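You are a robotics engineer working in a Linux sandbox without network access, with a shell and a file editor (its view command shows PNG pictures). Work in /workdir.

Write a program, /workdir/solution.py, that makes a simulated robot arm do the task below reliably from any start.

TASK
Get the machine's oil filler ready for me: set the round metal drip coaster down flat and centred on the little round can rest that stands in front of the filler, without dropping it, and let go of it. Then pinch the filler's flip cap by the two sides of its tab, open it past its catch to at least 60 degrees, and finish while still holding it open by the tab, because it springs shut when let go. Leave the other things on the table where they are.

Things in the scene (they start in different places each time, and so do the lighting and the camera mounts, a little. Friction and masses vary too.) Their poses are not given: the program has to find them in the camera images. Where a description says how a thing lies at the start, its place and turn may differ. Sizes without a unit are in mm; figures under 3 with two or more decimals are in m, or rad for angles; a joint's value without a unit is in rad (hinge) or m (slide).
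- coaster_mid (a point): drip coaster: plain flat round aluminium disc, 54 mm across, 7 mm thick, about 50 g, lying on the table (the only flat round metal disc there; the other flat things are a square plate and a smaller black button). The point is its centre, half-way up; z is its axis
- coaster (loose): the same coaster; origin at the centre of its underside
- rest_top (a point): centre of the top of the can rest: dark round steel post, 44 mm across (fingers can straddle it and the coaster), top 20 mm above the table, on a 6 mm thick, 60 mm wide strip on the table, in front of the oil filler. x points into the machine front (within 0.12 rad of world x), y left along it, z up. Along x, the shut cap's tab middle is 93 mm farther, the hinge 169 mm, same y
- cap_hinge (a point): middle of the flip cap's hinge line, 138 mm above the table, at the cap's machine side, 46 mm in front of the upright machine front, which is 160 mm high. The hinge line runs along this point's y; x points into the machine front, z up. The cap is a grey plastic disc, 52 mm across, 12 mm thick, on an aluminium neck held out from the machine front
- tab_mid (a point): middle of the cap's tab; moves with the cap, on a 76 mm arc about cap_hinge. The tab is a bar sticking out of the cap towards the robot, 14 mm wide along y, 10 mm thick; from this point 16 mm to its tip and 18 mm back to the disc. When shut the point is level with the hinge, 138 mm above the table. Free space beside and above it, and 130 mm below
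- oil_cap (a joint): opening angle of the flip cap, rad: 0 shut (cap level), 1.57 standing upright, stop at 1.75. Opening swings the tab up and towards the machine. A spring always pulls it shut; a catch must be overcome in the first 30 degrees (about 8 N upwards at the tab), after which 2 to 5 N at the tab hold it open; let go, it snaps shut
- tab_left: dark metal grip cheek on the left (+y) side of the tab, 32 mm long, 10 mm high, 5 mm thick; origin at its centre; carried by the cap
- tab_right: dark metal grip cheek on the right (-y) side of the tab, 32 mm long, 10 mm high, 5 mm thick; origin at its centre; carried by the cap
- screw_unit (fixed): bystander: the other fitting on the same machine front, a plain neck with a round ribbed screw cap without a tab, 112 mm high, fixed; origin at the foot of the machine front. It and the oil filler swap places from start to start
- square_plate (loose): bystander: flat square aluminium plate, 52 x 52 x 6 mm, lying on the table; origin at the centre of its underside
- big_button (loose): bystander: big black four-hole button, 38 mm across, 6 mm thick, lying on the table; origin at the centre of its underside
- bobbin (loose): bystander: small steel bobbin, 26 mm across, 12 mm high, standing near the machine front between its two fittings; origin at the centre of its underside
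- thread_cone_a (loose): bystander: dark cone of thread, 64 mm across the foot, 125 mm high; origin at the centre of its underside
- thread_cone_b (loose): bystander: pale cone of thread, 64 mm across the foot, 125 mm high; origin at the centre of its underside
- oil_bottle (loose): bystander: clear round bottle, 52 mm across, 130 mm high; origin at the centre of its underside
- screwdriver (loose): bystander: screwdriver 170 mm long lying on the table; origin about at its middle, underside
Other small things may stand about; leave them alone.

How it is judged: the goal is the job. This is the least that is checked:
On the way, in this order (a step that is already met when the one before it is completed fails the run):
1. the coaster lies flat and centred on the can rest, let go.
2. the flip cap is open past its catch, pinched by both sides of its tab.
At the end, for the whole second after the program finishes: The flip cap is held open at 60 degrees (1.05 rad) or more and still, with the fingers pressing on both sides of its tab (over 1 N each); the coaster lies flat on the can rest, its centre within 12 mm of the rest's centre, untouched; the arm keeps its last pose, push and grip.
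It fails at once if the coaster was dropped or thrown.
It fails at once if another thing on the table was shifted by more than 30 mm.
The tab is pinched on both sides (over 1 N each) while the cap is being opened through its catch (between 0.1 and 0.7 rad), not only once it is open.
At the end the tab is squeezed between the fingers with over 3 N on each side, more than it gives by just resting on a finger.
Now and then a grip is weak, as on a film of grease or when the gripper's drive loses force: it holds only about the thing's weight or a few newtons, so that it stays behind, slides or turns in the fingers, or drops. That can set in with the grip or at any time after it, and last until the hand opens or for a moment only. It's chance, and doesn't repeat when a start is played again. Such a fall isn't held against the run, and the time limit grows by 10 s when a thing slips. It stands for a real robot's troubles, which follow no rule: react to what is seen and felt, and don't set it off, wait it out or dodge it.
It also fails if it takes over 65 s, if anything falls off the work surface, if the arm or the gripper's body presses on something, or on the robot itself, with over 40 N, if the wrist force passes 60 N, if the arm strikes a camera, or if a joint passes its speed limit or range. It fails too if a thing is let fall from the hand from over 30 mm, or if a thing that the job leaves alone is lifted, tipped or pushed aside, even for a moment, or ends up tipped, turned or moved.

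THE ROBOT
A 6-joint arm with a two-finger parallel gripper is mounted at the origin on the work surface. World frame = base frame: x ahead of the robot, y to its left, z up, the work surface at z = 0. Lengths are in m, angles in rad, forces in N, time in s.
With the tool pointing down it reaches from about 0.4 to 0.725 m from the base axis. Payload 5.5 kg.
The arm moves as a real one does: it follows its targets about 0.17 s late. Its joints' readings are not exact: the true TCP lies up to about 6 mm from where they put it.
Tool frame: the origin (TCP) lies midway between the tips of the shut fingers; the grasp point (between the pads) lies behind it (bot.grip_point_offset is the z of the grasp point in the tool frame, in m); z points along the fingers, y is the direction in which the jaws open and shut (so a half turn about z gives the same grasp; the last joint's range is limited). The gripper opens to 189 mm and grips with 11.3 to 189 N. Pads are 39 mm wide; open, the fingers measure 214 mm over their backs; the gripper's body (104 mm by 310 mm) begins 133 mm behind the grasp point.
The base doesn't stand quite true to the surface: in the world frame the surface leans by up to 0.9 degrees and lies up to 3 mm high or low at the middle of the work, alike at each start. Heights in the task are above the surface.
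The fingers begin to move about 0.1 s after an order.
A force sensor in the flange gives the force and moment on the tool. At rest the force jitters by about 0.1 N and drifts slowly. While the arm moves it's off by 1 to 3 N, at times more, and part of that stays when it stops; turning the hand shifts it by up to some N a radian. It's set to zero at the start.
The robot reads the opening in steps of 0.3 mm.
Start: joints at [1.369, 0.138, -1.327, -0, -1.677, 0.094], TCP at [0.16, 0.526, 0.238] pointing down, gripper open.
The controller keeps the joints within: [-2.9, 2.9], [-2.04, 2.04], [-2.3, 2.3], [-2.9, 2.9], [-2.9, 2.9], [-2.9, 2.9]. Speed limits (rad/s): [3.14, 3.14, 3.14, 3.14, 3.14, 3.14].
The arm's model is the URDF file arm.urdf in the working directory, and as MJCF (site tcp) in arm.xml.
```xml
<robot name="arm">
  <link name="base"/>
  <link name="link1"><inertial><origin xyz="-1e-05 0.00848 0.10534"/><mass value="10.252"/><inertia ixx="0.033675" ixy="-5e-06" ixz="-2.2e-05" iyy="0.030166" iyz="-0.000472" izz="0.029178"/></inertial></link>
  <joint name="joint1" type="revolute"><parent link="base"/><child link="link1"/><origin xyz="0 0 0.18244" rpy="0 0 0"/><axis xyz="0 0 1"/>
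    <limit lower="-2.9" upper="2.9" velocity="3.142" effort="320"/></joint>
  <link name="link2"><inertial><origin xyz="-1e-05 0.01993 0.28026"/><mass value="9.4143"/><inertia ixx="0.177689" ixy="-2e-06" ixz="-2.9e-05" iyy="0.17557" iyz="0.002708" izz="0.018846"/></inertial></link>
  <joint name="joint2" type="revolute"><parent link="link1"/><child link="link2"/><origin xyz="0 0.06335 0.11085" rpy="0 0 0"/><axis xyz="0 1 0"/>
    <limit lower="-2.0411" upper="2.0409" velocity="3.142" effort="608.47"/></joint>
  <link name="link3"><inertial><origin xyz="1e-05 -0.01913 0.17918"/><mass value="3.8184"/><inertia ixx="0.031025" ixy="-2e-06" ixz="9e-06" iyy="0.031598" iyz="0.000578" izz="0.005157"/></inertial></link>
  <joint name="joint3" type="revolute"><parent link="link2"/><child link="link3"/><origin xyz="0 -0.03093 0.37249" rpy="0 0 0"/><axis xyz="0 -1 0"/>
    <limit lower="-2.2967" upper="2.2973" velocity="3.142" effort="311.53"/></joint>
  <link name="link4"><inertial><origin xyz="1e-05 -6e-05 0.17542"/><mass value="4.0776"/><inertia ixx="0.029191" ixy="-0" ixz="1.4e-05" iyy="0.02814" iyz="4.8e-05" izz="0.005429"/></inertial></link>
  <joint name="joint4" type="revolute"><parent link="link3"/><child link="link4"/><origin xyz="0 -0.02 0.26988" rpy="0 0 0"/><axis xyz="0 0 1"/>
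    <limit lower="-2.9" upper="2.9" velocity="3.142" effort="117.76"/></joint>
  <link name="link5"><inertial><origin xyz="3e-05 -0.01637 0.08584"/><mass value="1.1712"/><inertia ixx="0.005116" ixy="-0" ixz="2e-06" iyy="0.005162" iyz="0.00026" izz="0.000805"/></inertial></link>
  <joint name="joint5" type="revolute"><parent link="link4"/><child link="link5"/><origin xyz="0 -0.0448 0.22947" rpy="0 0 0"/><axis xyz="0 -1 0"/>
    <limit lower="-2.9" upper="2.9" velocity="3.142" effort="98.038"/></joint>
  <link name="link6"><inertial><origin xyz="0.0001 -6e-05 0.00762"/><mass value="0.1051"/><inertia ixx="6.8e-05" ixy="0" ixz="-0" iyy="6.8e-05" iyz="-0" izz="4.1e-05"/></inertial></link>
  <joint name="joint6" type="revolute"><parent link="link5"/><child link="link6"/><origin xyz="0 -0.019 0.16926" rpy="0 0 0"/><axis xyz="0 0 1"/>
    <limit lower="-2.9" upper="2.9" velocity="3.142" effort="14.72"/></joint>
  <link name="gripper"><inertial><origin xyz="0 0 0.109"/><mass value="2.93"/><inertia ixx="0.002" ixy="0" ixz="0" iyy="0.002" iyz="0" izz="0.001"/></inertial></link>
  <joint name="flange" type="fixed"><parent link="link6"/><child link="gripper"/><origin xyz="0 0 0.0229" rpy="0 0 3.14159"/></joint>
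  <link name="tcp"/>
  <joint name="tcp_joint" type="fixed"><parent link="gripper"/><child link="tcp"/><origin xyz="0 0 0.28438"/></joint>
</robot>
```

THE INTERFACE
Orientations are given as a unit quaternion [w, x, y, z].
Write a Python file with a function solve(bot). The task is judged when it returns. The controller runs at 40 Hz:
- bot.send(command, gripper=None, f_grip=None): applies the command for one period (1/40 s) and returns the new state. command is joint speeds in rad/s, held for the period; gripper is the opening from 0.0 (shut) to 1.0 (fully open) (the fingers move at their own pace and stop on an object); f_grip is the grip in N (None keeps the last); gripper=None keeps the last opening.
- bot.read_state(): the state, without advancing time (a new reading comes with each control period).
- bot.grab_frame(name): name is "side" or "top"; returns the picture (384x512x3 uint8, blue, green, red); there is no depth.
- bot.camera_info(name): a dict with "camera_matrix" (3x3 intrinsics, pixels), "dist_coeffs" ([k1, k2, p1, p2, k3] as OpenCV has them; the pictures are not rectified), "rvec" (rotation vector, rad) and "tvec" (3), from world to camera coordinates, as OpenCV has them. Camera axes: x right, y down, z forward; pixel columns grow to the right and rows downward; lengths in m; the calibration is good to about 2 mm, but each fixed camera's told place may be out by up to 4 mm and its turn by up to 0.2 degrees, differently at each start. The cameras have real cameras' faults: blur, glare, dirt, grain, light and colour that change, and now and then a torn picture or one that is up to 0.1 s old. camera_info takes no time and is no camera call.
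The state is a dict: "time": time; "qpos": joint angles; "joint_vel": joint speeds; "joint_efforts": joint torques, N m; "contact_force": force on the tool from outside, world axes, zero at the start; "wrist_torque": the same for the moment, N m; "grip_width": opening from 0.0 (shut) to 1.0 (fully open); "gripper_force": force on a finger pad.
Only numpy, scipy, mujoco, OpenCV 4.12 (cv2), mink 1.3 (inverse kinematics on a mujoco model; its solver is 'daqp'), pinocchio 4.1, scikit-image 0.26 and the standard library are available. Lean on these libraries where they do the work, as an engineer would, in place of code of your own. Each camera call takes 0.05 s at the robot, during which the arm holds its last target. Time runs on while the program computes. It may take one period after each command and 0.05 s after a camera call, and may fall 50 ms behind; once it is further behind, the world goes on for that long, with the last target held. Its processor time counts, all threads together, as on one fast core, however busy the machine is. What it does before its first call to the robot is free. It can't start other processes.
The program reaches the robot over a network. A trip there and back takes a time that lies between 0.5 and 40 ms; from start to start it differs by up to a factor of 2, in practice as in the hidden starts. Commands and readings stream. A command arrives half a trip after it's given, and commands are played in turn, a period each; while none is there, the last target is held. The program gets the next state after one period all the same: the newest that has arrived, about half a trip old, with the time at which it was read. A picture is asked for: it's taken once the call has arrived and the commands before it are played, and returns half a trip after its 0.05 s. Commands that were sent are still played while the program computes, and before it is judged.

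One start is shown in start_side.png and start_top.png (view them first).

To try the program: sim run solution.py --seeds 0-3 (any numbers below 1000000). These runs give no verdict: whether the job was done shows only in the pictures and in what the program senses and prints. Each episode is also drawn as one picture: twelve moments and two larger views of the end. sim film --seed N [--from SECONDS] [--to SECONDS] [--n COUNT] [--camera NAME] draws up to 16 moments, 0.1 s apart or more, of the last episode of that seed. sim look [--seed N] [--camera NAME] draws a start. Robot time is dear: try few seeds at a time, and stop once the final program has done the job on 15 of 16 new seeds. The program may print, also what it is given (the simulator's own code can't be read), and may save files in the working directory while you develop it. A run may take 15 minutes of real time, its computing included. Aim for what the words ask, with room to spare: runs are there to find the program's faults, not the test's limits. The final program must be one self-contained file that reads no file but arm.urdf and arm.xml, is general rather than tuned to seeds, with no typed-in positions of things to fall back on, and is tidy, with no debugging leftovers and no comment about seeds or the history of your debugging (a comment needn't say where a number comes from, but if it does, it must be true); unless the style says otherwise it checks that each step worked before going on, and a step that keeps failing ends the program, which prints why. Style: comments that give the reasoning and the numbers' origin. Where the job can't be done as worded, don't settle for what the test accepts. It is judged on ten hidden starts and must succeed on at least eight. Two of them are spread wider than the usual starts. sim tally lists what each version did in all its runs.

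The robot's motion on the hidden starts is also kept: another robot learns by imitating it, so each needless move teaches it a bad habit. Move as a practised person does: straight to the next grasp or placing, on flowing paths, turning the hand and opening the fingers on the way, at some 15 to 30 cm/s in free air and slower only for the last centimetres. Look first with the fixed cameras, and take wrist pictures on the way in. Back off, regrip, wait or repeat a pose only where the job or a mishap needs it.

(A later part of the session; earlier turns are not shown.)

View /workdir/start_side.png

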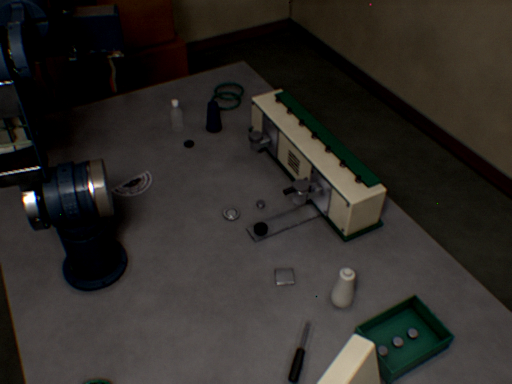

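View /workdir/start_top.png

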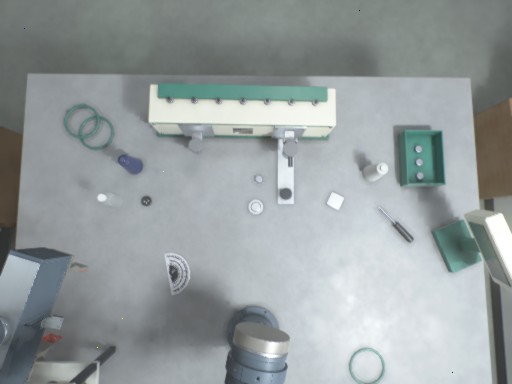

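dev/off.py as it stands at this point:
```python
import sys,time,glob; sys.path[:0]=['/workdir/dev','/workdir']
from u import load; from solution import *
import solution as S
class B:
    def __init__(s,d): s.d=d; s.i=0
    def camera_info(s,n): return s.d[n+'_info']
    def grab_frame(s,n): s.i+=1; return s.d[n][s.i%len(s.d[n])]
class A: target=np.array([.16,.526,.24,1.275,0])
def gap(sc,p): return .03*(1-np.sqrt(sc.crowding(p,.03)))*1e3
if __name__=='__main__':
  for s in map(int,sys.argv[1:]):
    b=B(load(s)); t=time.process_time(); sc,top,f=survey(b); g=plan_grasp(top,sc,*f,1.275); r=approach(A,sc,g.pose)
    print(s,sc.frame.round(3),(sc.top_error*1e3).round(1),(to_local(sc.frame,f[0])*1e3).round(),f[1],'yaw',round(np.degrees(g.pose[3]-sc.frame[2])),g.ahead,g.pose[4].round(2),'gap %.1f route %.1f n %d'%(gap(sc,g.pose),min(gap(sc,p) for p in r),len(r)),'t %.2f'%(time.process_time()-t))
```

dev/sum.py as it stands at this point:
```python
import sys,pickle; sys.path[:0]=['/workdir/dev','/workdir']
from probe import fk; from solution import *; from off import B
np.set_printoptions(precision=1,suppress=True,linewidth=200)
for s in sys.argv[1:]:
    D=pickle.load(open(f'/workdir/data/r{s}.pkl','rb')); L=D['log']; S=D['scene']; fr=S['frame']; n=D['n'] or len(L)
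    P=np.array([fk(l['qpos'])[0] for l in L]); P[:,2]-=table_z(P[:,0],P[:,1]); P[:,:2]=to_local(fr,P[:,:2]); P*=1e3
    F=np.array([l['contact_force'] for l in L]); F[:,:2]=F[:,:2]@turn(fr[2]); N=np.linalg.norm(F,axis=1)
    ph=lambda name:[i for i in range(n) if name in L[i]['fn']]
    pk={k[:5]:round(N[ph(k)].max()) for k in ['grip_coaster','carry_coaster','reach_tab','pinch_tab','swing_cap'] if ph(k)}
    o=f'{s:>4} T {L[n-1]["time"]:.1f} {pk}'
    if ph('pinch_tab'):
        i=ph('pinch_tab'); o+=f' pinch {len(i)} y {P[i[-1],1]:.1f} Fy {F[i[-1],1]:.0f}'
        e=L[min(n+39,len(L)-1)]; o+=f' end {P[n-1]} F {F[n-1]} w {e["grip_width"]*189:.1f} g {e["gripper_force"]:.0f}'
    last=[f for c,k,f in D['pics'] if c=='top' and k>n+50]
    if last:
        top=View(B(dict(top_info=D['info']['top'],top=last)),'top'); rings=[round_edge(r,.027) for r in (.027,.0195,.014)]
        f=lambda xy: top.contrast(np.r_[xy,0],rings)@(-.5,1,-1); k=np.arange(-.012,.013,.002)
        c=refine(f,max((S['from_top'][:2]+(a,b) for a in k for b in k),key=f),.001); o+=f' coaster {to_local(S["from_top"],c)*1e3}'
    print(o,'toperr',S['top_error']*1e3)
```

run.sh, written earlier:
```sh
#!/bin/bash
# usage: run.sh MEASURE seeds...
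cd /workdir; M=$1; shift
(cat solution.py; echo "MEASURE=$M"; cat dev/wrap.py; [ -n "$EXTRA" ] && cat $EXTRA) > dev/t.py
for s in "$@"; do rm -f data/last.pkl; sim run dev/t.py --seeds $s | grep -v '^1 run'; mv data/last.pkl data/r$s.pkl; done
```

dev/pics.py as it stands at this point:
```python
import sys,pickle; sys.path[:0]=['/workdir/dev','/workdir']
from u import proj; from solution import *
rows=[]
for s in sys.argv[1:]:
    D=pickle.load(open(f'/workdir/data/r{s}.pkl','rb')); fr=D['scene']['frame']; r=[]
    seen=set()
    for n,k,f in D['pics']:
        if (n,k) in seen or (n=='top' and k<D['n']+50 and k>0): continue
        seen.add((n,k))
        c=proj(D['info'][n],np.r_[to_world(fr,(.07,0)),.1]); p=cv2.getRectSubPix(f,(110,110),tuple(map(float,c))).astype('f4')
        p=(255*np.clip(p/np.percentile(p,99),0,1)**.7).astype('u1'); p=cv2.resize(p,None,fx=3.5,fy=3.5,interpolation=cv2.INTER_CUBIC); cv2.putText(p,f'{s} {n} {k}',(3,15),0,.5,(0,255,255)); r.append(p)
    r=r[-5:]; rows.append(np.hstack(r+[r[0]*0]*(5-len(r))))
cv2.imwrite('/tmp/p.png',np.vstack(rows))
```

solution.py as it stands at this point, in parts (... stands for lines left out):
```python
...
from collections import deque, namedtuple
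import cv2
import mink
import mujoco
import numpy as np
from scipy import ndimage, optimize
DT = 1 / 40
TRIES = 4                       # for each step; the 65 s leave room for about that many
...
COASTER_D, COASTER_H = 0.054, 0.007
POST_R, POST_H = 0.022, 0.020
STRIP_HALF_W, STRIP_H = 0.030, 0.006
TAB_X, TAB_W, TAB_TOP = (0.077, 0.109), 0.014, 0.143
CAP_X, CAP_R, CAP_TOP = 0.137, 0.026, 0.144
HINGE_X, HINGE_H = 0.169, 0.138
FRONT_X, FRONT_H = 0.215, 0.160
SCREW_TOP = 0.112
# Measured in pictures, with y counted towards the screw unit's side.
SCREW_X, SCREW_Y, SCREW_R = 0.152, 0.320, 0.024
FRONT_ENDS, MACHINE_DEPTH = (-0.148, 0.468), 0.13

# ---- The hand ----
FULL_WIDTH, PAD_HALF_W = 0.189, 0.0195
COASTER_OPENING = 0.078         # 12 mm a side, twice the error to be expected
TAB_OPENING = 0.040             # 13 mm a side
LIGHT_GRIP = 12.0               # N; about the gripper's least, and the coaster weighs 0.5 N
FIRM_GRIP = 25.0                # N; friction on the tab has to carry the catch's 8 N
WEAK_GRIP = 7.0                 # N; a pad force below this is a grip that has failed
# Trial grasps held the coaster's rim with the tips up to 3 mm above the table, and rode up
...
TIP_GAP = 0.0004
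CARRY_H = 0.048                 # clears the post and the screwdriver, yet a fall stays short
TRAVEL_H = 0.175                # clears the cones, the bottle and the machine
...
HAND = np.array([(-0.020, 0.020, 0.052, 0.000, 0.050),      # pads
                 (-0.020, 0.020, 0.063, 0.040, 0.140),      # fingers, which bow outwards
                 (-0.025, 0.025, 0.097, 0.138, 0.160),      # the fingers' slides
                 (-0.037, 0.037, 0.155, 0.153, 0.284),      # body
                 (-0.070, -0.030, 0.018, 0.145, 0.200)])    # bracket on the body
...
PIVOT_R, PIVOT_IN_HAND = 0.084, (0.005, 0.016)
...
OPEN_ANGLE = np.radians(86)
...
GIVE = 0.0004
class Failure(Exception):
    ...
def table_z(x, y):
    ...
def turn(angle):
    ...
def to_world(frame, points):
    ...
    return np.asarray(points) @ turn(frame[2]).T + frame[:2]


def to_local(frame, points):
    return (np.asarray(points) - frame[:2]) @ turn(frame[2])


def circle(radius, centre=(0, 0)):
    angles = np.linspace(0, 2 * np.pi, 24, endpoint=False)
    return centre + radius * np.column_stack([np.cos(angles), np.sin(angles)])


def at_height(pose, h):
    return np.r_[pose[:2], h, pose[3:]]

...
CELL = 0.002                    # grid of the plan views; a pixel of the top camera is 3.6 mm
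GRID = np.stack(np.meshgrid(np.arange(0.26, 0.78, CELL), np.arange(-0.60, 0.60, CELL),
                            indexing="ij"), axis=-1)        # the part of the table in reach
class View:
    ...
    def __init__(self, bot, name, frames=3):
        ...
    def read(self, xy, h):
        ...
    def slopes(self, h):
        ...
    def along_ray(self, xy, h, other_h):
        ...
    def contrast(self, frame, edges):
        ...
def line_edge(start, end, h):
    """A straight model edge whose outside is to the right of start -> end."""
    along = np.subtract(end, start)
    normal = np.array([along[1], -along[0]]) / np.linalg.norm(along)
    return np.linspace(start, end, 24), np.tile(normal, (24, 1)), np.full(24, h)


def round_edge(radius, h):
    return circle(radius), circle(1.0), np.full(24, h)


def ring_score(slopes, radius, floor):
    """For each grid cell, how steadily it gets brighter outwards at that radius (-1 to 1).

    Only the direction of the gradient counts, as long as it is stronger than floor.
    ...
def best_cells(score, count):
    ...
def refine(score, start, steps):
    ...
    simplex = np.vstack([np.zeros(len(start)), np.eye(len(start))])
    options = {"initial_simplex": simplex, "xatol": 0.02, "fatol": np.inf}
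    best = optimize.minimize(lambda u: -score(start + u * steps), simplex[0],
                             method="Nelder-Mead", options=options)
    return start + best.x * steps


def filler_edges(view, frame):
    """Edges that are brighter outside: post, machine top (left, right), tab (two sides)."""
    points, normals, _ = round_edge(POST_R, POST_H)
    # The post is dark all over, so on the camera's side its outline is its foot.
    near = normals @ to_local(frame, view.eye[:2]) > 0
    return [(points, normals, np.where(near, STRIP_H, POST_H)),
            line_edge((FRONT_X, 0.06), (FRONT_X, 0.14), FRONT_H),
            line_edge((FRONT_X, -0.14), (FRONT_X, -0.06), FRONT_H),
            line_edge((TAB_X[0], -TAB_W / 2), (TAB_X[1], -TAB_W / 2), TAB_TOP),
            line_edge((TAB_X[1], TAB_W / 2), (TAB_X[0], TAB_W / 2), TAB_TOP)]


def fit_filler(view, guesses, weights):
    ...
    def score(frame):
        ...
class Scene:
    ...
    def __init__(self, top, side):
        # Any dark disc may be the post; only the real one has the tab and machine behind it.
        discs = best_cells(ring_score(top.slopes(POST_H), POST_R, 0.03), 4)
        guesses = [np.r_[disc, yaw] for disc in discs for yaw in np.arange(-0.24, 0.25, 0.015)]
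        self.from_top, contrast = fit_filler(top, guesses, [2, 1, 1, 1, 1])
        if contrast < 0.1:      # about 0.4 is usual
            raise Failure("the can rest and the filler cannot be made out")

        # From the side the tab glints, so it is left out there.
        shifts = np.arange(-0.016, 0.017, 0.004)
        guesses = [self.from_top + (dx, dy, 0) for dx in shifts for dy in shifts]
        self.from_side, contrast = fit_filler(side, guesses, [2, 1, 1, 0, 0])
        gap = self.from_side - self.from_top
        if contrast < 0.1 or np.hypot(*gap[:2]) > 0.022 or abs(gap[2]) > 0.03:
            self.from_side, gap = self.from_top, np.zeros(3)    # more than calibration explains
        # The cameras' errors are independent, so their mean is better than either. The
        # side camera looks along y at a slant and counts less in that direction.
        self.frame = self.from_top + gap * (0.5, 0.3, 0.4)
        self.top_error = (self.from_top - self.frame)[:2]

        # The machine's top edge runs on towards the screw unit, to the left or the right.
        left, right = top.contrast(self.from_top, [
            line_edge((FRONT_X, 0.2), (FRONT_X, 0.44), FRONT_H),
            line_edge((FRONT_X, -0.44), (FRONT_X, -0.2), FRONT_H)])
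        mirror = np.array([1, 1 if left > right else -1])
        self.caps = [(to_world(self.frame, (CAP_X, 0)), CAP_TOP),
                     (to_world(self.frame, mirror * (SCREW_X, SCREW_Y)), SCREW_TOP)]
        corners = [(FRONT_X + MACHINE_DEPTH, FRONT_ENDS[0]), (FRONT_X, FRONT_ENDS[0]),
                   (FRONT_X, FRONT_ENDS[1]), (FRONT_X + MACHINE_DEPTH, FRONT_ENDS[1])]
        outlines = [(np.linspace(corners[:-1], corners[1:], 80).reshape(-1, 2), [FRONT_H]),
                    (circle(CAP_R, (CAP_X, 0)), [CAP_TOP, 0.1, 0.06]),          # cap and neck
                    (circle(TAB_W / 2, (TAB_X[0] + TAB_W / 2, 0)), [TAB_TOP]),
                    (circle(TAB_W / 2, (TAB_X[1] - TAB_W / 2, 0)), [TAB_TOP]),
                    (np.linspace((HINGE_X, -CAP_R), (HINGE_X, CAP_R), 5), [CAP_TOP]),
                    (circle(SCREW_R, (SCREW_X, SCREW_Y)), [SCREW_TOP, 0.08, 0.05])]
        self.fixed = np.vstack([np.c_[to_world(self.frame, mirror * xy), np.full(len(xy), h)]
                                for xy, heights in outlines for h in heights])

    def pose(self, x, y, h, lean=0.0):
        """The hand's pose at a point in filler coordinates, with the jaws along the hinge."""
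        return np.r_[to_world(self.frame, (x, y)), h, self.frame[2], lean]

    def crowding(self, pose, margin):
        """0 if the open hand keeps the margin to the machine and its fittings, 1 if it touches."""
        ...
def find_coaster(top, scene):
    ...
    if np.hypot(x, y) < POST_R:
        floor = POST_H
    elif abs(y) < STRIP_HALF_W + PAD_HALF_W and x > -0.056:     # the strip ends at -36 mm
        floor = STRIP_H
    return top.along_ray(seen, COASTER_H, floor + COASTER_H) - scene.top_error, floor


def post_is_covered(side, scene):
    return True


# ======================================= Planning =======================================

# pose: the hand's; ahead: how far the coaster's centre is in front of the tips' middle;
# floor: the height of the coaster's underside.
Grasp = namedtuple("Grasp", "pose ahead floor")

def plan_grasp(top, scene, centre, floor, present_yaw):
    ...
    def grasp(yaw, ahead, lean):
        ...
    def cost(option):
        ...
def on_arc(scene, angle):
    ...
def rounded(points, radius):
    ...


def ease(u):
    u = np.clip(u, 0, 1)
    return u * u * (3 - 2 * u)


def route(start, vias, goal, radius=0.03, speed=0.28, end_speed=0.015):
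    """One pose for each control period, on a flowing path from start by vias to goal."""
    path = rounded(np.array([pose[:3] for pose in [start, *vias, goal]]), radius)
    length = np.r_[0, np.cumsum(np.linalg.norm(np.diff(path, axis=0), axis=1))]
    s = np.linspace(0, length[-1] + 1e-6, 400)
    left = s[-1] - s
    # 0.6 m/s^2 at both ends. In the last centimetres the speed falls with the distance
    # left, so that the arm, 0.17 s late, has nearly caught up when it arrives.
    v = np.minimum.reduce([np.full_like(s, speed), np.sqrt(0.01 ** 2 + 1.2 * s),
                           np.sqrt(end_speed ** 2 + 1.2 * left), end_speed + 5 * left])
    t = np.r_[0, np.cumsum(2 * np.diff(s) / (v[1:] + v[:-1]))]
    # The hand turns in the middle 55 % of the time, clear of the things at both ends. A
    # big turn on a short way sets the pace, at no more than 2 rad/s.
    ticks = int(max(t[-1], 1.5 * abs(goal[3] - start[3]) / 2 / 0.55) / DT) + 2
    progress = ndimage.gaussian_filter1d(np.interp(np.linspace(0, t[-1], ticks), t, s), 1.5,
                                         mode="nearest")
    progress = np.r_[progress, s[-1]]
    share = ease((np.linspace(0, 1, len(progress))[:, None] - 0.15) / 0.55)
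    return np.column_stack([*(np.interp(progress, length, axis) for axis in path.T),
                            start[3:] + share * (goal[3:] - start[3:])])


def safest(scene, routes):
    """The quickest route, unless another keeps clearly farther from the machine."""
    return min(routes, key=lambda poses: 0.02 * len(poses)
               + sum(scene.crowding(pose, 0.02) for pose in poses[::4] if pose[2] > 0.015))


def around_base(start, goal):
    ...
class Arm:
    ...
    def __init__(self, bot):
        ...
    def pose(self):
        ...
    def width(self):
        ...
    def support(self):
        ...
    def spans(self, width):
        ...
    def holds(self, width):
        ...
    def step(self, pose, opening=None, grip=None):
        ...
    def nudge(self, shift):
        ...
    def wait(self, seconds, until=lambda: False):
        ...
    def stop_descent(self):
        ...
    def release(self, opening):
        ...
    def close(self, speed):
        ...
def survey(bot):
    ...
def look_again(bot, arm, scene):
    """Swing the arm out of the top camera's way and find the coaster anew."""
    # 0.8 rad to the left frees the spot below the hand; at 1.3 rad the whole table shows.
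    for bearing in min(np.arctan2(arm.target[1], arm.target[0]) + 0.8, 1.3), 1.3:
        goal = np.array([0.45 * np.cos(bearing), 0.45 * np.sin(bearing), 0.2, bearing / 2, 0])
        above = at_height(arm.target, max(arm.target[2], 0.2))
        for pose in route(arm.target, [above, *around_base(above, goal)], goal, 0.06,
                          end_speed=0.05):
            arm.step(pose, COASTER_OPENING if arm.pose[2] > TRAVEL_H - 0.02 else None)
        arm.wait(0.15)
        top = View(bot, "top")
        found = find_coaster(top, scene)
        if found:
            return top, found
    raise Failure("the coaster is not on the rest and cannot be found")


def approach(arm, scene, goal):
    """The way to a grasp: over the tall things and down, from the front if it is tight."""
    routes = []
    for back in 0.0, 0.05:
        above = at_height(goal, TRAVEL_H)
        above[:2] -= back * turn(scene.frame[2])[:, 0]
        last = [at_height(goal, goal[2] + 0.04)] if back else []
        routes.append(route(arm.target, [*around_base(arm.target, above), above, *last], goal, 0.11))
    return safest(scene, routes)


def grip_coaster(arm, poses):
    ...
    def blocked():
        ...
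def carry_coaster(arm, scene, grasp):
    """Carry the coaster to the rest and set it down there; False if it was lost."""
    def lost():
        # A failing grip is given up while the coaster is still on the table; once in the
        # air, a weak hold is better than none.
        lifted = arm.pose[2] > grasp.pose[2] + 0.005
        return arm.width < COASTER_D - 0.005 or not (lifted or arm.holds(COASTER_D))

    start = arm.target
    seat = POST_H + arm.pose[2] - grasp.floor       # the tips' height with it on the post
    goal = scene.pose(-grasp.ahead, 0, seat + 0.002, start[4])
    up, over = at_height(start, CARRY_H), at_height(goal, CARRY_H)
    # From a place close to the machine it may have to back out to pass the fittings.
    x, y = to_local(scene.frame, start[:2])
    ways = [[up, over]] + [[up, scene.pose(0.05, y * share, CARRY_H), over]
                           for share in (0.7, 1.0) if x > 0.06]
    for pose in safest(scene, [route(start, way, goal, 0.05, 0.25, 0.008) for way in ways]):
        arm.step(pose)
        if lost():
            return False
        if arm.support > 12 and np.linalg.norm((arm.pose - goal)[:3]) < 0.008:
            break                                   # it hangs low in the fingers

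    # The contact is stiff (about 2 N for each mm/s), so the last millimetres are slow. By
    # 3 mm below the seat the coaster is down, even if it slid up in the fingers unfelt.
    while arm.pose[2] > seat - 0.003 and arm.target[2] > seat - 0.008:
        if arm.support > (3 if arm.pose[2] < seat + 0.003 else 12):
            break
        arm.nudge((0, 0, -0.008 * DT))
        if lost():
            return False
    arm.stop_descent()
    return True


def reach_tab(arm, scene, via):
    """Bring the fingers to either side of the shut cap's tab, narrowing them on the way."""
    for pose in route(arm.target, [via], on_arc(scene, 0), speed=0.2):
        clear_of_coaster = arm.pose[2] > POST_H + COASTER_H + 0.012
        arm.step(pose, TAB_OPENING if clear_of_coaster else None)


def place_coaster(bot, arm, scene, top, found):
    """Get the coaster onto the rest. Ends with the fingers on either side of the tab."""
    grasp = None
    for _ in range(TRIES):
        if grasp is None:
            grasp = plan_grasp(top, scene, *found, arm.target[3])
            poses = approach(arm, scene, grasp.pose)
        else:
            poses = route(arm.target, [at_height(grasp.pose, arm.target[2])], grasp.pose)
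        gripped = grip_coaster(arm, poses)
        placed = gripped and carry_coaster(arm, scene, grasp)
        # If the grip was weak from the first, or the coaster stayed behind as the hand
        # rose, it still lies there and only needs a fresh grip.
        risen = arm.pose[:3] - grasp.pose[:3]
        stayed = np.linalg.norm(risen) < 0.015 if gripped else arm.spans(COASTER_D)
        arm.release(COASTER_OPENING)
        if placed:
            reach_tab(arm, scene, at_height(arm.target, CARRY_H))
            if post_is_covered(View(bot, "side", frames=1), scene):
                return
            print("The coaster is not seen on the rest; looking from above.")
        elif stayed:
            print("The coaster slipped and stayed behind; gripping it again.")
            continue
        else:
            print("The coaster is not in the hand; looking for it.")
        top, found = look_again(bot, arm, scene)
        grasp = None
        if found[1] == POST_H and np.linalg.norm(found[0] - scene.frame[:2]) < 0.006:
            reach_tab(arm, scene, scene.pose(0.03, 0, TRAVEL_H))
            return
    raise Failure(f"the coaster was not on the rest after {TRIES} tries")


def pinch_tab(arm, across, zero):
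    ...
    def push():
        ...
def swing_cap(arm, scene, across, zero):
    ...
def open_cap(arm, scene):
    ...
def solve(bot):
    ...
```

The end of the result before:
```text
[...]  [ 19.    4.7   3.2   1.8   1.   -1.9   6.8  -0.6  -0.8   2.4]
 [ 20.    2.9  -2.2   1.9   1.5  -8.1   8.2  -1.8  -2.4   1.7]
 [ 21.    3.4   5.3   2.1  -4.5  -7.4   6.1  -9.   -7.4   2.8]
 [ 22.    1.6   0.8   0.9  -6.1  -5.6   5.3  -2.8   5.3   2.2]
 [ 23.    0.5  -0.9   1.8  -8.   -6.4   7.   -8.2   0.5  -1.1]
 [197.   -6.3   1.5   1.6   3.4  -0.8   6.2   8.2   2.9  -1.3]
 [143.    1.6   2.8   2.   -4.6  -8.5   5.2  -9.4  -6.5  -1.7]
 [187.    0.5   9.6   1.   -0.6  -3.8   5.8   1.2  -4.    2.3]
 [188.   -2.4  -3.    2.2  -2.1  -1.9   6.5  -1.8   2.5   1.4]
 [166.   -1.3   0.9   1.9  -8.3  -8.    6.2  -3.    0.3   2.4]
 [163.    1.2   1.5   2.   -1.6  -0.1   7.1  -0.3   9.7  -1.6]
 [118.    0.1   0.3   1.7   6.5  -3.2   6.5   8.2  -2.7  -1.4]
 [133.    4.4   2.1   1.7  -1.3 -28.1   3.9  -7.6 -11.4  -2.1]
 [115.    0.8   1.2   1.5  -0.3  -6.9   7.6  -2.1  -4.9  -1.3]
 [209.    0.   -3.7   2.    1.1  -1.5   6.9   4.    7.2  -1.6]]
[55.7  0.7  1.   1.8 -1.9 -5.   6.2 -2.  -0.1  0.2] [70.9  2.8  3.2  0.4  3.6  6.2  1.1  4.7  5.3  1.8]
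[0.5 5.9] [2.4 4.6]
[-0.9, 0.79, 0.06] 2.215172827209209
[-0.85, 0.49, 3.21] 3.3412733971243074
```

```bash
cd /workdir; cat > /tmp/a.py <<'E'
import sys; sys.path[:0]=['/workdir/dev','/workdir']
from off import *
np.set_printoptions(precision=1,suppress=True,linewidth=200)
S=list(range(24))+[197,143,187,188,166,163,118,133,115,209]
V={s:(lambda b:(View(b,'top'),View(b,'side')))(B(load(s))) for s in S}; SC={s:Scene(*V[s]) for s in S}
D=np.array([(SC[s].from_side-SC[s].from_top)[:2]*1e3 for s in S])
k=np.arange(-.01,.0101,.002)
def fit(v,r,a0,a1,h,d,sat,bolts=0):
    a=np.radians(np.linspace(a0,a1,72)); n=np.c_[np.cos(a),np.sin(a)][None]
    bp=.0835*np.c_[np.cos(np.radians([-30,30,90])),np.sin(np.radians([-30,30,90]))]
    def f(p):
        o=np.tanh((v.read(p+n*(r+d),h)-v.read(p+n*(r-d),h))/sat).mean()
        if bolts: o+=bolts*np.tanh((v.read(p+bp[:,None]+circle(.006)[None],h).mean(1)-v.read(p+bp[None],h)[0])/.15).mean()
        return o
    p=refine(f,max((np.array([a,b]) for a in k for b in k),key=f),.001); return np.r_[p*1e3,f(p)]
T={str(a):np.array([fit(V[s][0],*a) for s in S]) for a in [(.093,-70,105,.008,.003,1),(.093,-70,105,.008,.003,.2),(.093,-70,105,.008,.002,.15),(.093,-70,105,.008,.002,.05),(.093,-70,105,.008,.003,.2,.5),(.093,-70,105,.013,.003,.2,.5)]}
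U={str(a):np.array([fit(V[s][1],*a) for s in S]) for a in [(.0935,-180,0,.003,.003,1),(.0935,-180,0,.003,.003,.4),(.0935,-180,0,.003,.002,.3)]}
ty={12:.7,187:5,19:3.9,21:5,143:-.5,20:-3.5,9:.3}; tx={143:2.8,187:3.7,20:2.3,9:6.7}
for n,t in T.items():
    ey=np.array([v-t[S.index(s),1] for s,v in ty.items()]); ex=np.array([v-t[S.index(s),0] for s,v in tx.items()])
    print(n,t.mean(0),t.std(0),'min %.2f'%t[:,2].min(),'truth y %.1f %.1f x %.1f %.1f'%(ey.mean(),ey.std(),ex.mean(),ex.std()))
    for m,u in U.items():
        d=D-(u-t)[:,:2]; print('    ',m,u.mean(0),u.std(0),np.median(d,0),d.std(0),np.median(abs(d-np.median(d,0)),0)*1.48, np.sort(u[:,2])[:4]*10)
E
python /tmp/a.py
```

```text
(0.093, -70, 105, 0.008, 0.003, 1) [0.7 1.  0.2] [2.8 3.2 0. ] min 0.09 truth y -2.0 1.7 x 0.9 1.5
     (0.0935, -180, 0, 0.003, 0.003, 1) [-1.8 -0.4  0.6] [3.7 5.1 0.1] [0.2 0.6] [2.5 4.1] [2.5 2.3] [2.1 3.9 3.9 4.9]
     (0.0935, -180, 0, 0.003, 0.003, 0.4) [-2.1 -1.1  0.9] [3.8 6.2 0.1] [0.3 0.8] [2.5 4.9] [2.8 2.8] [5.3 5.6 7.3 7.6]
     (0.0935, -180, 0, 0.003, 0.002, 0.3) [-1.9 -0.4  0.9] [3.7 5.5 0.1] [0.1 0.3] [2.5 4.5] [2.4 2.8] [3.4 5.1 7.  7.5]
(0.093, -70, 105, 0.008, 0.003, 0.2) [0.9 1.1 0.7] [2.7 3.1 0.1] min 0.39 truth y -2.0 1.6 x 0.8 1.5
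     (0.0935, -180, 0, 0.003, 0.003, 1) [-1.8 -0.4  0.6] [3.7 5.1 0.1] [0.5 0.7] [2.5 4.1] [2.6 2.8] [2.1 3.9 3.9 4.9]
     (0.0935, -180, 0, 0.003, 0.003, 0.4) [-2.1 -1.1  0.9] [3.8 6.2 0.1] [0.7 1. ] [2.6 4.9] [2.8 2.8] [5.3 5.6 7.3 7.6]
     (0.0935, -180, 0, 0.003, 0.002, 0.3) [-1.9 -0.4  0.9] [3.7 5.5 0.1] [0.5 0.3] [2.5 4.5] [2.6 2.8] [3.4 5.1 7.  7.5]
(0.093, -70, 105, 0.008, 0.002, 0.15) [0.3 1.  0.7] [2.8 3.2 0.1] min 0.38 truth y -2.0 1.8 x 1.5 1.3
     (0.0935, -180, 0, 0.003, 0.003, 1) [-1.8 -0.4  0.6] [3.7 5.1 0.1] [-0.4  0.6] [2.5 4.3] [2.8 2.7] [2.1 3.9 3.9 4.9]
     (0.0935, -180, 0, 0.003, 0.003, 0.4) [-2.1 -1.1  0.9] [3.8 6.2 0.1] [0.  0.7] [2.6 5.1] [2.2 2.5] [5.3 5.6 7.3 7.6]
     (0.0935, -180, 0, 0.003, 0.002, 0.3) [-1.9 -0.4  0.9] [3.7 5.5 0.1] [-0.3  0.3] [2.5 4.7] [2.5 2.9] [3.4 5.1 7.  7.5]
(0.093, -70, 105, 0.008, 0.002, 0.05) [1.  1.6 0.9] [3.3 3.  0.1] min 0.72 truth y -2.0 1.9 x 0.3 2.7
     (0.0935, -180, 0, 0.003, 0.003, 1) [-1.8 -0.4  0.6] [3.7 5.1 0.1] [0.9 0.6] [2.5 4.6] [3.  2.9] [2.1 3.9 3.9 4.9]
     (0.0935, -180, 0, 0.003, 0.003, 0.4) [-2.1 -1.1  0.9] [3.8 6.2 0.1] [1.3 1. ] [2.6 5.4] [3.  3.1] [5.3 5.6 7.3 7.6]
     (0.0935, -180, 0, 0.003, 0.002, 0.3) [-1.9 -0.4  0.9] [3.7 5.5 0.1] [1.1 0.6] [2.5 5. ] [3.  3.2] [3.4 5.1 7.  7.5]
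(0.093, -70, 105, 0.008, 0.003, 0.2, 0.5) [-0.4  0.9  1.1] [2.8 2.7 0.2] min 0.64 truth y -0.9 1.6 x 2.2 1.2
     (0.0935, -180, 0, 0.003, 0.003, 1) [-1.8 -0.4  0.6] [3.7 5.1 0.1] [-0.9  0.2] [2.6 4.2] [2.8 2.2] [2.1 3.9 3.9 4.9]
     (0.0935, -180, 0, 0.003, 0.003, 0.4) [-2.1 -1.1  0.9] [3.8 6.2 0.1] [-0.2  0.6] [2.7 4.9] [2.8 2.9] [5.3 5.6 7.3 7.6]
     (0.0935, -180, 0, 0.003, 0.002, 0.3) [-1.9 -0.4  0.9] [3.7 5.5 0.1] [-0.5 -0. ] [2.6 4.6] [3. 3.] [3.4 5.1 7.  7.5]
(0.093, -70, 105, 0.013, 0.003, 0.2, 0.5) [0.7 0.8 1.1] [2.8 2.7 0.2] min 0.65 truth y -0.8 1.6 x 0.9 1.1
     (0.0935, -180, 0, 0.003, 0.003, 1) [-1.8 -0.4  0.6] [3.7 5.1 0.1] [0.2 0. ] [2.6 4.2] [2.7 2. ] [2.1 3.9 3.9 4.9]
     (0.0935, -180, 0, 0.003, 0.003, 0.4) [-2.1 -1.1  0.9] [3.8 6.2 0.1] [0.9 0.4] [2.7 4.9] [2.8 2.6] [5.3 5.6 7.3 7.6]
     (0.0935, -180, 0, 0.003, 0.002, 0.3) [-1.9 -0.4  0.9] [3.7 5.5 0.1] [ 0.7 -0.2] [2.6 4.5] [3.  2.8] [3.4 5.1 7.  7.5]
```

```bash
cd /workdir; python - <<'E'
s=open('solution.py').read()
def rep(a,b):
    global s
    assert s.count(a)==1,a
    s=s.replace(a,b)
rep('''FRONT_ENDS, MACHINE_DEPTH = (-0.148, 0.468), 0.13
''','''FRONT_ENDS, MACHINE_DEPTH = (-0.148, 0.468), 0.13
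''')
rep('''# ---- The hand ----
''','''# ---- The robot ----
FLANGE_R, BOLT_CIRCLE_R = 0.0933, 0.0835    # the base's foot, measured in pictures
''')
rep('''def circle(radius, centre=(0, 0)):
    angles = np.linspace(0, 2 * np.pi, 24, endpoint=False)
''','''def circle(radius, centre=(0, 0), degrees=(0, 360)):
    angles = np.radians(np.linspace(*degrees, 24, endpoint=False))
''')
rep('''def round_edge(radius, h):
    return circle(radius), circle(1.0), np.full(24, h)
''','''def round_edge(radius, h, centre=(0, 0), degrees=(0, 360)):
    return circle(radius, centre, degrees), circle(1.0, degrees=degrees), np.full(24, h)
''')
rep('''def filler_edges(view, frame):''','''def shifts(reach, step):
    """A square grid of (x, y) shifts."""
    axis = np.arange(-reach, reach + step / 2, step)
    return np.dstack(np.meshgrid(axis, axis)).reshape(-1, 2)


def camera_error(view, arc, h, bolts, least_contrast):
    """How far (x, y) the camera's told pose puts things off, and how uncertain that is.

    The error is nearly the same all over the table, so it can be read off the foot of the
    robot's base, which is at the origin. arc is the part of the foot's rim that this
    camera sees, and bolts are the bearings of the bolt heads on it, in degrees.
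    """
    cuts = np.linspace(*arc, 4)
    edges = [round_edge(FLANGE_R, h, degrees=part) for part in zip(cuts, cuts[1:])]
    edges += [round_edge(0.003, h, turn(np.radians(bolt)) @ (BOLT_CIRCLE_R, 0)) for bolt in bolts]

    def score(shift):
        return view.contrast(np.r_[shift, 0], edges).mean()

    shift = refine(score, max(shifts(0.010, 0.0025), key=score), 0.001)
    # The uncertainties are from the spread between the cameras in sample starts.
    if score(shift) < least_contrast or np.abs(shift).max() > 0.012:
        return np.zeros(2), 0.0035
    return shift, 0.0017


def filler_edges(view, frame):''')
a=s.index("        shifts = np.arange(-0.016"); b=s.index("        # The machine's top edge runs")
s=s[:a]+'''        guesses = [self.from_top + (*shift, 0) for shift in shifts(0.016, 0.004)]
        self.from_side, contrast = fit_filler(side, guesses, [2, 1, 1, 0, 0])

        # What is left of the two cameras' errors is independent, so their mean is better
        # than either. The side camera looks along y at a slant and counts less that way.
        top_shift, top_doubt = camera_error(top, (-70, 105), 0.013, (-30, 30, 90), 0.05)
        side_shift, side_doubt = camera_error(side, (-180, 0), 0.003, (), 0.45)
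        self.frame = self.from_top - (*top_shift, 0)
        gap = self.from_side - (*side_shift, 0) - self.frame
        if contrast > 0.1 and np.hypot(*gap[:2]) < 0.016 and abs(gap[2]) < 0.03:
            self.frame += gap * top_doubt ** 2 / (top_doubt ** 2 + side_doubt ** 2) * (1, 0.7, 1)
        self.top_error = (self.from_top - self.frame)[:2]

'''+s[b:]
a=s.index("def route("); b=s.index("def safest")
s=s[:a]+'''def route(start, vias, goal, radius=0.03, speed=0.28, end_speed=0.015, turned_by=0.0):
    """One pose for each control period, on a flowing path from start by vias to goal.

    The hand turns on the way, and has finished when the distance turned_by is left.
    """
    path = rounded(np.array([pose[:3] for pose in [start, *vias, goal]]), radius)
    length = np.r_[0, np.cumsum(np.linalg.norm(np.diff(path, axis=0), axis=1))]
    s = np.linspace(0, length[-1] + 1e-6, 400)
    left = s[-1] - s
    turning = max(s[-1] - turned_by, s[-1] / 2)
    # A big turn on a short way sets the pace, at no more than 2 rad/s.
    pace = 2 * turning / (1.5 * abs(goal[3] - start[3]) + 1e-6)
    # 0.6 m/s^2 throughout. In the last centimetres the speed falls with the distance left,
    # so that the arm, 0.17 s late, has nearly caught up when it arrives.
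    v = np.minimum.reduce([np.full_like(s, speed), np.sqrt(0.01 ** 2 + 1.2 * s),
                           np.sqrt(pace ** 2 + 1.2 * np.maximum(s - 0.8 * turning, 0)),
                           np.sqrt(end_speed ** 2 + 1.2 * left), end_speed + 5 * left])
    t = np.r_[0, np.cumsum(2 * np.diff(s) / (v[1:] + v[:-1]))]
    progress = np.interp(np.arange(0, t[-1] + DT, DT), t, s)
    progress = np.r_[ndimage.gaussian_filter1d(progress, 1.5, mode="nearest"), s[-1]]
    return np.column_stack([*(np.interp(progress, length, axis) for axis in path.T),
                            start[3:] + ease(progress / turning)[:, None] * (goal[3:] - start[3:])])


'''+s[b:]
rep("goal = np.array([0.45 * np.cos(bearing), 0.45 * np.sin(bearing), 0.2, bearing / 2, 0])","goal = np.r_[turn(bearing) @ (0.45, 0), 0.2, arm.target[3:]]")
rep('''        routes.append(route(arm.target, [*around_base(arm.target, above), above, *last], goal, 0.11))
''','''        vias = [*around_base(arm.target, above), above, *last]
        routes.append(route(arm.target, vias, goal, 0.11, turned_by=0.13))
''')
rep('''    goal = scene.pose(-grasp.ahead, 0, seat + 0.002, start[4])
''','''    # The hand keeps its turn, so that an error common to both places cancels.
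    tips = to_world(np.r_[scene.frame[:2], start[3]], (-grasp.ahead, 0))
    goal = np.r_[tips, seat + 0.002, start[3:]]
''')
rep('''def reach_tab(arm, scene, via):
    """Bring the fingers to either side of the shut cap's tab, narrowing them on the way."""
    for pose in route(arm.target, [via], on_arc(scene, 0), speed=0.2):
''','''def reach_tab(arm, scene, via):
    """Bring the fingers to either side of the shut cap's tab, narrowing them on the way."""
    for pose in route(arm.target, [via], on_arc(scene, 0), speed=0.2, turned_by=0.055):
''')
rep("reach_tab(arm, scene, at_height(arm.target, CARRY_H))","reach_tab(arm, scene, at_height(arm.target, 0.065))")
open('solution.py','w').write(s)
E
python dev/off.py 12 187 19 21 143 20 9 3 13 133
cat > /tmp/a.py <<'E'
import sys,pickle; sys.path[:0]=['/workdir/dev','/workdir']
from off import *
np.set_printoptions(precision=1,suppress=True,linewidth=200)
k=np.arange(-.06,.0601,.002); G=np.stack(np.meshgrid(k,k,indexing='ij'),-1)
def locate(v,c,h,mode):
    p=cv2.GaussianBlur(v.read(G+c,h),(0,0),.8); g=np.gradient(p); z=(g[0]+1j*g[1]); z=z*z/(abs(z)**2+mode[0]**2)
    o=np.mgrid[-16:17,-16:17]*CELL; w=o[0]+1j*o[1]; r=abs(w)
    ring=((r>mode[1])&(r<mode[2]))*1.; ring/=ring.sum(); r2=((r>.012)&(r<.021))*1.; ring+=mode[3]*r2/r2.sum()
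    K=ring*w*w/np.maximum(r,1e-6)**2
    sc=cv2.filter2D(z.real,-1,K.real)+cv2.filter2D(z.imag,-1,K.imag); sc[np.linalg.norm(G,axis=-1)>.024]=-9
    i=np.unravel_index(sc.argmax(),sc.shape); return G[i]*1e3,sc.max()
cases=[]
for s in list(range(24))+[197,143,187,188,166,163,118,133,115,209]:
    b=B(load(s)); sc,top,f=survey(b); cases.append((View(b,'side',1),f[0]+(sc.from_side-sc.frame)[:2],.007))
on=[]
for s,t in {143:(-1.6,-3.3),187:(4.1,4.9),20:(12.3,-3.5),9:(-2.2,1.1),12:(0,1),19:(0,3),21:(0,1.5)}.items():
    D=pickle.load(open(f'data/r{s}.pkl','rb')); f=[f for c,k_,f in D['pics'] if c=='side' and k_>0][0]
    on.append((View(B(dict(side_info=D['info']['side'],side=[f])),'side',1),D['scene']['from_side'],t))
for mode in [(.02,.023,.029,.7),(.02,.024,.030,0),(.04,.023,.029,.7),(.01,.023,.029,.7),(.02,.023,.029,1.5),(.02,.022,.028,1)]:
    E=np.array([locate(*c,mode)[0] for c in cases]); print(mode,E.mean(0),E.std(0),np.sort(np.linalg.norm(E-E.mean(0),axis=1))[-4:])
    print('    ',[((locate(v,f[:2],.027,mode)[0]@turn(f[2])-t).round().tolist(),round(float(locate(v,f[:2],.027,mode)[1]),2)) for v,f,t in on])
E
python /tmp/a.py
```

```text
12 [ 0.437 -0.015 -0.075] [0.7 2.7] [-54. 276.] 0.0 yaw 0 0 0.0 gap 30.0 route 30.0 n 98 t 0.35
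187 [ 0.437  0.226 -0.046] [0.8 4.1] [122.  92.] 0.0 yaw -37 0.012 0.05 gap 13.3 route 13.2 n 109 t 0.34
19 [ 0.417  0.234 -0.102] [2.4 2.4] [ 161. -561.] 0.0 yaw 90 0 0.0 gap 30.0 route 30.0 n 181 t 0.30
21 [ 0.51  0.28 -0.1 ] [3.5 4.8] [  86. -223.] 0.0 yaw 2 0 0.0 gap 29.8 route 29.8 n 136 t 0.26
143 [ 0.409 -0.173  0.039] [2.5 1.9] [132. 281.] 0.0 yaw 22 0.012 0.05 gap 4.1 route 3.5 n 125 t 0.26
20 [0.458 0.176 0.007] [ 0.8 -3.3] [ -70. -632.] 0.0 yaw 100 0 0.0 gap 30.0 route 30.0 n 193 t 0.26
9 [0.498 0.06  0.068] [6.1 2.1] [123. 322.] 0.0 yaw 12 0 0.0 gap 30.0 route 30.0 n 111 t 0.26
3 [ 0.421 -0.257  0.022] [ 0.5 -1.8] [ 57. 166.] 0.0 yaw 47 0 0.0 gap 12.5 route 12.5 n 146 t 0.26
13 [ 0.452 -0.055 -0.055] [3.  0.7] [-36. 351.] 0.0 yaw -1 0 0.0 gap 30.0 route 30.0 n 97 t 0.28
133 [ 0.494 -0.212  0.019] [3.8 2.9] [ 78. 280.] 0.0 yaw -1 0 0.0 gap 29.7 route 29.7 n 133 t 0.27
(0.02, 0.023, 0.029, 0.7) [-0.9 -4.3] [3.4 5.9] [10.2 11.4 12.  12.1]
     [([6.0, 3.0], 0.83), ([-2.0, -5.0], 0.65), ([-0.0, -5.0], 0.78), ([-2.0, 1.0], 0.74), ([-2.0, 1.0], 0.93), ([6.0, -2.0], 0.61), ([2.0, 1.0], 0.7)]
(0.02, 0.024, 0.03, 0) [ 0.1 -2.6] [3.3 5.5] [ 9.6 11.3 11.6 12.9]
     [([6.0, 3.0], 0.55), ([-0.0, -3.0], 0.69), ([2.0, -5.0], 0.64), ([0.0, 3.0], 0.51), ([-0.0, 1.0], 0.65), ([6.0, -4.0], 0.52), ([2.0, 1.0], 0.64)]
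(0.04, 0.023, 0.029, 0.7) [-0.9 -4.7] [3.5 5.6] [ 9.8 10.2 11.7 11.8]
     [([4.0, 3.0], 0.63), ([-2.0, -7.0], 0.59), ([-0.0, -7.0], 0.69), ([-2.0, 1.0], 0.59), ([-2.0, 1.0], 0.81), ([4.0, -5.0], 0.5), ([2.0, 1.0], 0.63)]
(0.01, 0.023, 0.029, 0.7) [-0.1 -3.2] [3.6 6.5] [10.9 12.9 13.3 19.7]
     [([4.0, 3.0], 0.94), ([-2.0, -5.0], 0.68), ([-0.0, -5.0], 0.83), ([-1.0, 5.0], 0.86), ([-2.0, 1.0], 0.98), ([6.0, -2.0], 0.68), ([2.0, 1.0], 0.72)]
(0.02, 0.023, 0.029, 1.5) [-1.8 -4.3] [4.5 6.9] [12.9 14.8 15.  21.1]
     [([6.0, 3.0], 1.19), ([0.0, -17.0], 0.86), ([-12.0, -12.0], 1.09), ([-3.0, 5.0], 1.09), ([-2.0, 1.0], 1.26), ([6.0, -2.0], 0.73), ([-2.0, -4.0], 0.83)]
(0.02, 0.022, 0.028, 1) [-0.8 -4. ] [4.5 7.1] [13.8 14.  14.1 20.6]
     [([4.0, 3.0], 0.95), ([-2.0, -11.0], 0.68), ([-2.0, -9.0], 0.86), ([-2.0, 3.0], 0.88), ([-2.0, 1.0], 1.04), ([4.0, -5.0], 0.62), ([0.0, -1.0], 0.69)]
```

```bash
cd /workdir; python - <<'E'
s=open('solution.py').read()
def rep(a,b):
    global s
    assert s.count(a)==1,a
    s=s.replace(a,b)
rep('''def post_is_covered(side, scene):
    return True


''','')
rep('''    def pose(self, x, y, h, lean=0.0):''','''    def post_outline(self, side):
        """Contrast of the post's far rim in a side view; a coaster on the post hides that rim."""
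        x, y = -to_local(self.from_side, side.eye[:2])
        far = np.degrees(np.arctan2(y, x)) + np.array([-60, 60])
        return side.contrast(self.from_side, [round_edge(POST_R, POST_H, degrees=far)])[0]

    def pose(self, x, y, h, lean=0.0):''')
rep('''        self.from_side, contrast = fit_filler(side, guesses, [2, 1, 1, 0, 0])
''','''        self.from_side, contrast = fit_filler(side, guesses, [2, 1, 1, 0, 0])
        self.bare_post = self.post_outline(side)
''')
rep('''            if post_is_covered(View(bot, "side", frames=1), scene):
''','''            if scene.post_outline(View(bot, "side", frames=1)) < max(0.6 * scene.bare_post, 0.2):
''')
open('solution.py','w').write(s)
E
cat > dev/cover.py <<'E'
import sys,pickle; sys.path[:0]=['/workdir/dev','/workdir']
from off import *
for s in sys.argv[1:]:
    D=pickle.load(open(f'data/r{s}.pkl','rb')); sc=Scene.__new__(Scene); sc.__dict__.update(D['scene'])
    print(s,[(k,round(float(sc.post_outline(View(B(dict(side_info=D['info']['side'],side=[f])),'side',1))),2)) for c,k,f in D['pics'] if c=='side'][2:])
E
python dev/cover.py 143 187 20 9 12 19 21; dev/run.sh 1 20 19 166 197 133 3; python dev/sum.py 20 19 166 197 133 3;  python dev/cover.py 20 19 166 197 133 3
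```

```text
143 [(0, 0.51), (308, -0.04), (470, -0.02), (470, -0.03)]
187 [(0, 0.64), (274, -0.12), (439, -0.09), (439, -0.12)]
20 [(0, 0.77), (435, 0.09), (608, 0.11), (608, 0.1)]
9 [(0, 0.83), (299, -0.04), (457, -0.05), (457, -0.05)]
12 [(0, 0.85), (275, -0.16), (424, -0.16), (424, -0.16)]
19 [(0, 0.77), (492, -0.05), (641, -0.04), (641, -0.04)]
21 [(0, 0.69), (310, -0.19), (460, -0.11), (460, -0.11)]
seed 20: ran (22.52 s, 0.21 s of it while the program computed)
  peaks (forces smoothed over 0.04 s; joint_speed as a share of its limit): {'wrist_N': 16.47, 'joint_speed': 0.62}
  printed:
    The coaster is on the rest and the cap is held open.
    tab tip is -1.4 mm farther than believed
seed 20 drawn, picture: /workdir/pics/film_51_20.png
seed 19: ran (21.27 s, 0.11 s of it while the program computed)
  peaks (forces smoothed over 0.04 s; joint_speed as a share of its limit): {'wrist_N': 14.91, 'joint_speed': 0.61}
  printed:
    The coaster is on the rest and the cap is held open.
    tab tip is -1.2 mm farther than believed
seed 19 drawn, picture: /workdir/pics/film_52_19.png
seed 166: ran (18.37 s, 0.07 s of it while the program computed)
  peaks (forces smoothed over 0.04 s; joint_speed as a share of its limit): {'wrist_N': 16.35, 'joint_speed': 0.28}
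  printed:
    The coaster is on the rest and the cap is held open.
    tab tip is -5.3 mm farther than believed
seed 166 drawn, picture: /workdir/pics/film_53_166.png
seed 197: ran (19.04 s, 0.09 s of it while the program computed)
  peaks (forces smoothed over 0.04 s; joint_speed as a share of its limit): {'wrist_N': 18.48, 'joint_speed': 0.37}
  printed:
    The coaster is on the rest and the cap is held open.
    tab tip is -3.8 mm farther than believed
seed 197 drawn, picture: /workdir/pics/film_54_197.png
seed 133: ran (19.22 s, 0.11 s of it while the program computed)
  peaks (forces smoothed over 0.04 s; joint_speed as a share of its limit): {'wrist_N': 24.88, 'joint_speed': 0.36}
  printed:
    The coaster is on the rest and the cap is held open.
    tab tip is -0.7 mm farther than believed
seed 133 drawn, picture: /workdir/pics/film_55_133.png
seed 3: ran (19.27 s, 0.13 s of it while the program computed)
  peaks (forces smoothed over 0.04 s; joint_speed as a share of its limit): {'wrist_N': 24.46, 'joint_speed': 0.6}
  printed:
    The coaster is on the rest and the cap is held open.
    tab tip is -2.0 mm farther than believed
seed 3 drawn, picture: /workdir/pics/film_56_3.png
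  20 T 15.6 {'grip_': 4, 'carry': 6, 'reach': 5, 'pinch': 12, 'swing': 18} pinch 28 y 0.3 Fy 12 end [156.8   1.8 204.9] F [-3.  -4.4 -8.2] w 14.0 g 25 coaster [0.6 7.2] toperr [ 0.9 -3. ]
  19 T 14.4 {'grip_': 4, 'carry': 12, 'reach': 3, 'pinch': 9, 'swing': 16} pinch 21 y -0.8 Fy -4 end [158.7  -0.7 205.3] F [-5.9  4.2 -9.8] w 14.0 g 25 coaster [2.3 3.1] toperr [2.5 2.5]
 166 T 11.7 {'grip_': 6, 'carry': 11, 'reach': 5, 'pinch': 18, 'swing': 16} pinch 21 y -1.0 Fy -10 end [158.9  -0.6 204.6] F [ -6.5  -0.6 -10.3] w 14.0 g 25 coaster [0.1 4.3] toperr [-4.8 -1.7]
 197 T 11.6 {'grip_': 4, 'carry': 10, 'reach': 4, 'pinch': 10, 'swing': 14} pinch 21 y 0.5 Fy 5 end [157.7   1.  205.1] F [-6.8  3.1 -8.9] w 14.0 g 25 coaster [-0.5 -1.8] toperr [-4.7 -0.3]
 133 T 11.5 {'grip_': 5, 'carry': 9, 'reach': 4, 'pinch': 25, 'swing': 16} pinch 29 y 5.3 Fy 6 end [157.    6.1 206. ] F [-4.9  1.2 -7.1] w 14.0 g 25 coaster [-1.6 -5.3] toperr [4.  3.2]
   3 T 11.5 {'grip_': 4, 'carry': 9, 'reach': 4, 'pinch': 29, 'swing': 14} pinch 29 y 3.0 Fy 7 end [157.9   3.7 205.6] F [-6.8  1.9 -9.8] w 14.0 g 25 coaster [ 2.1 -4.2] toperr [ 0.5 -1.9]
20 [(0, 0.77), (473, -0.13), (639, -0.13), (639, -0.13)]
19 [(0, 0.77), (437, -0.1), (596, -0.09), (596, -0.1)]
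166 [(0, 0.77), (332, -0.1), (490, -0.09), (490, -0.1)]
197 [(0, 0.46), (328, 0.07), (486, 0.06), (486, 0.05)]
133 [(0, 0.84), (313, -0.22), (479, -0.11), (479, -0.22)]
3 [(0, 0.16), (312, -0.01), (480, -0.01), (480, -0.01)]
```

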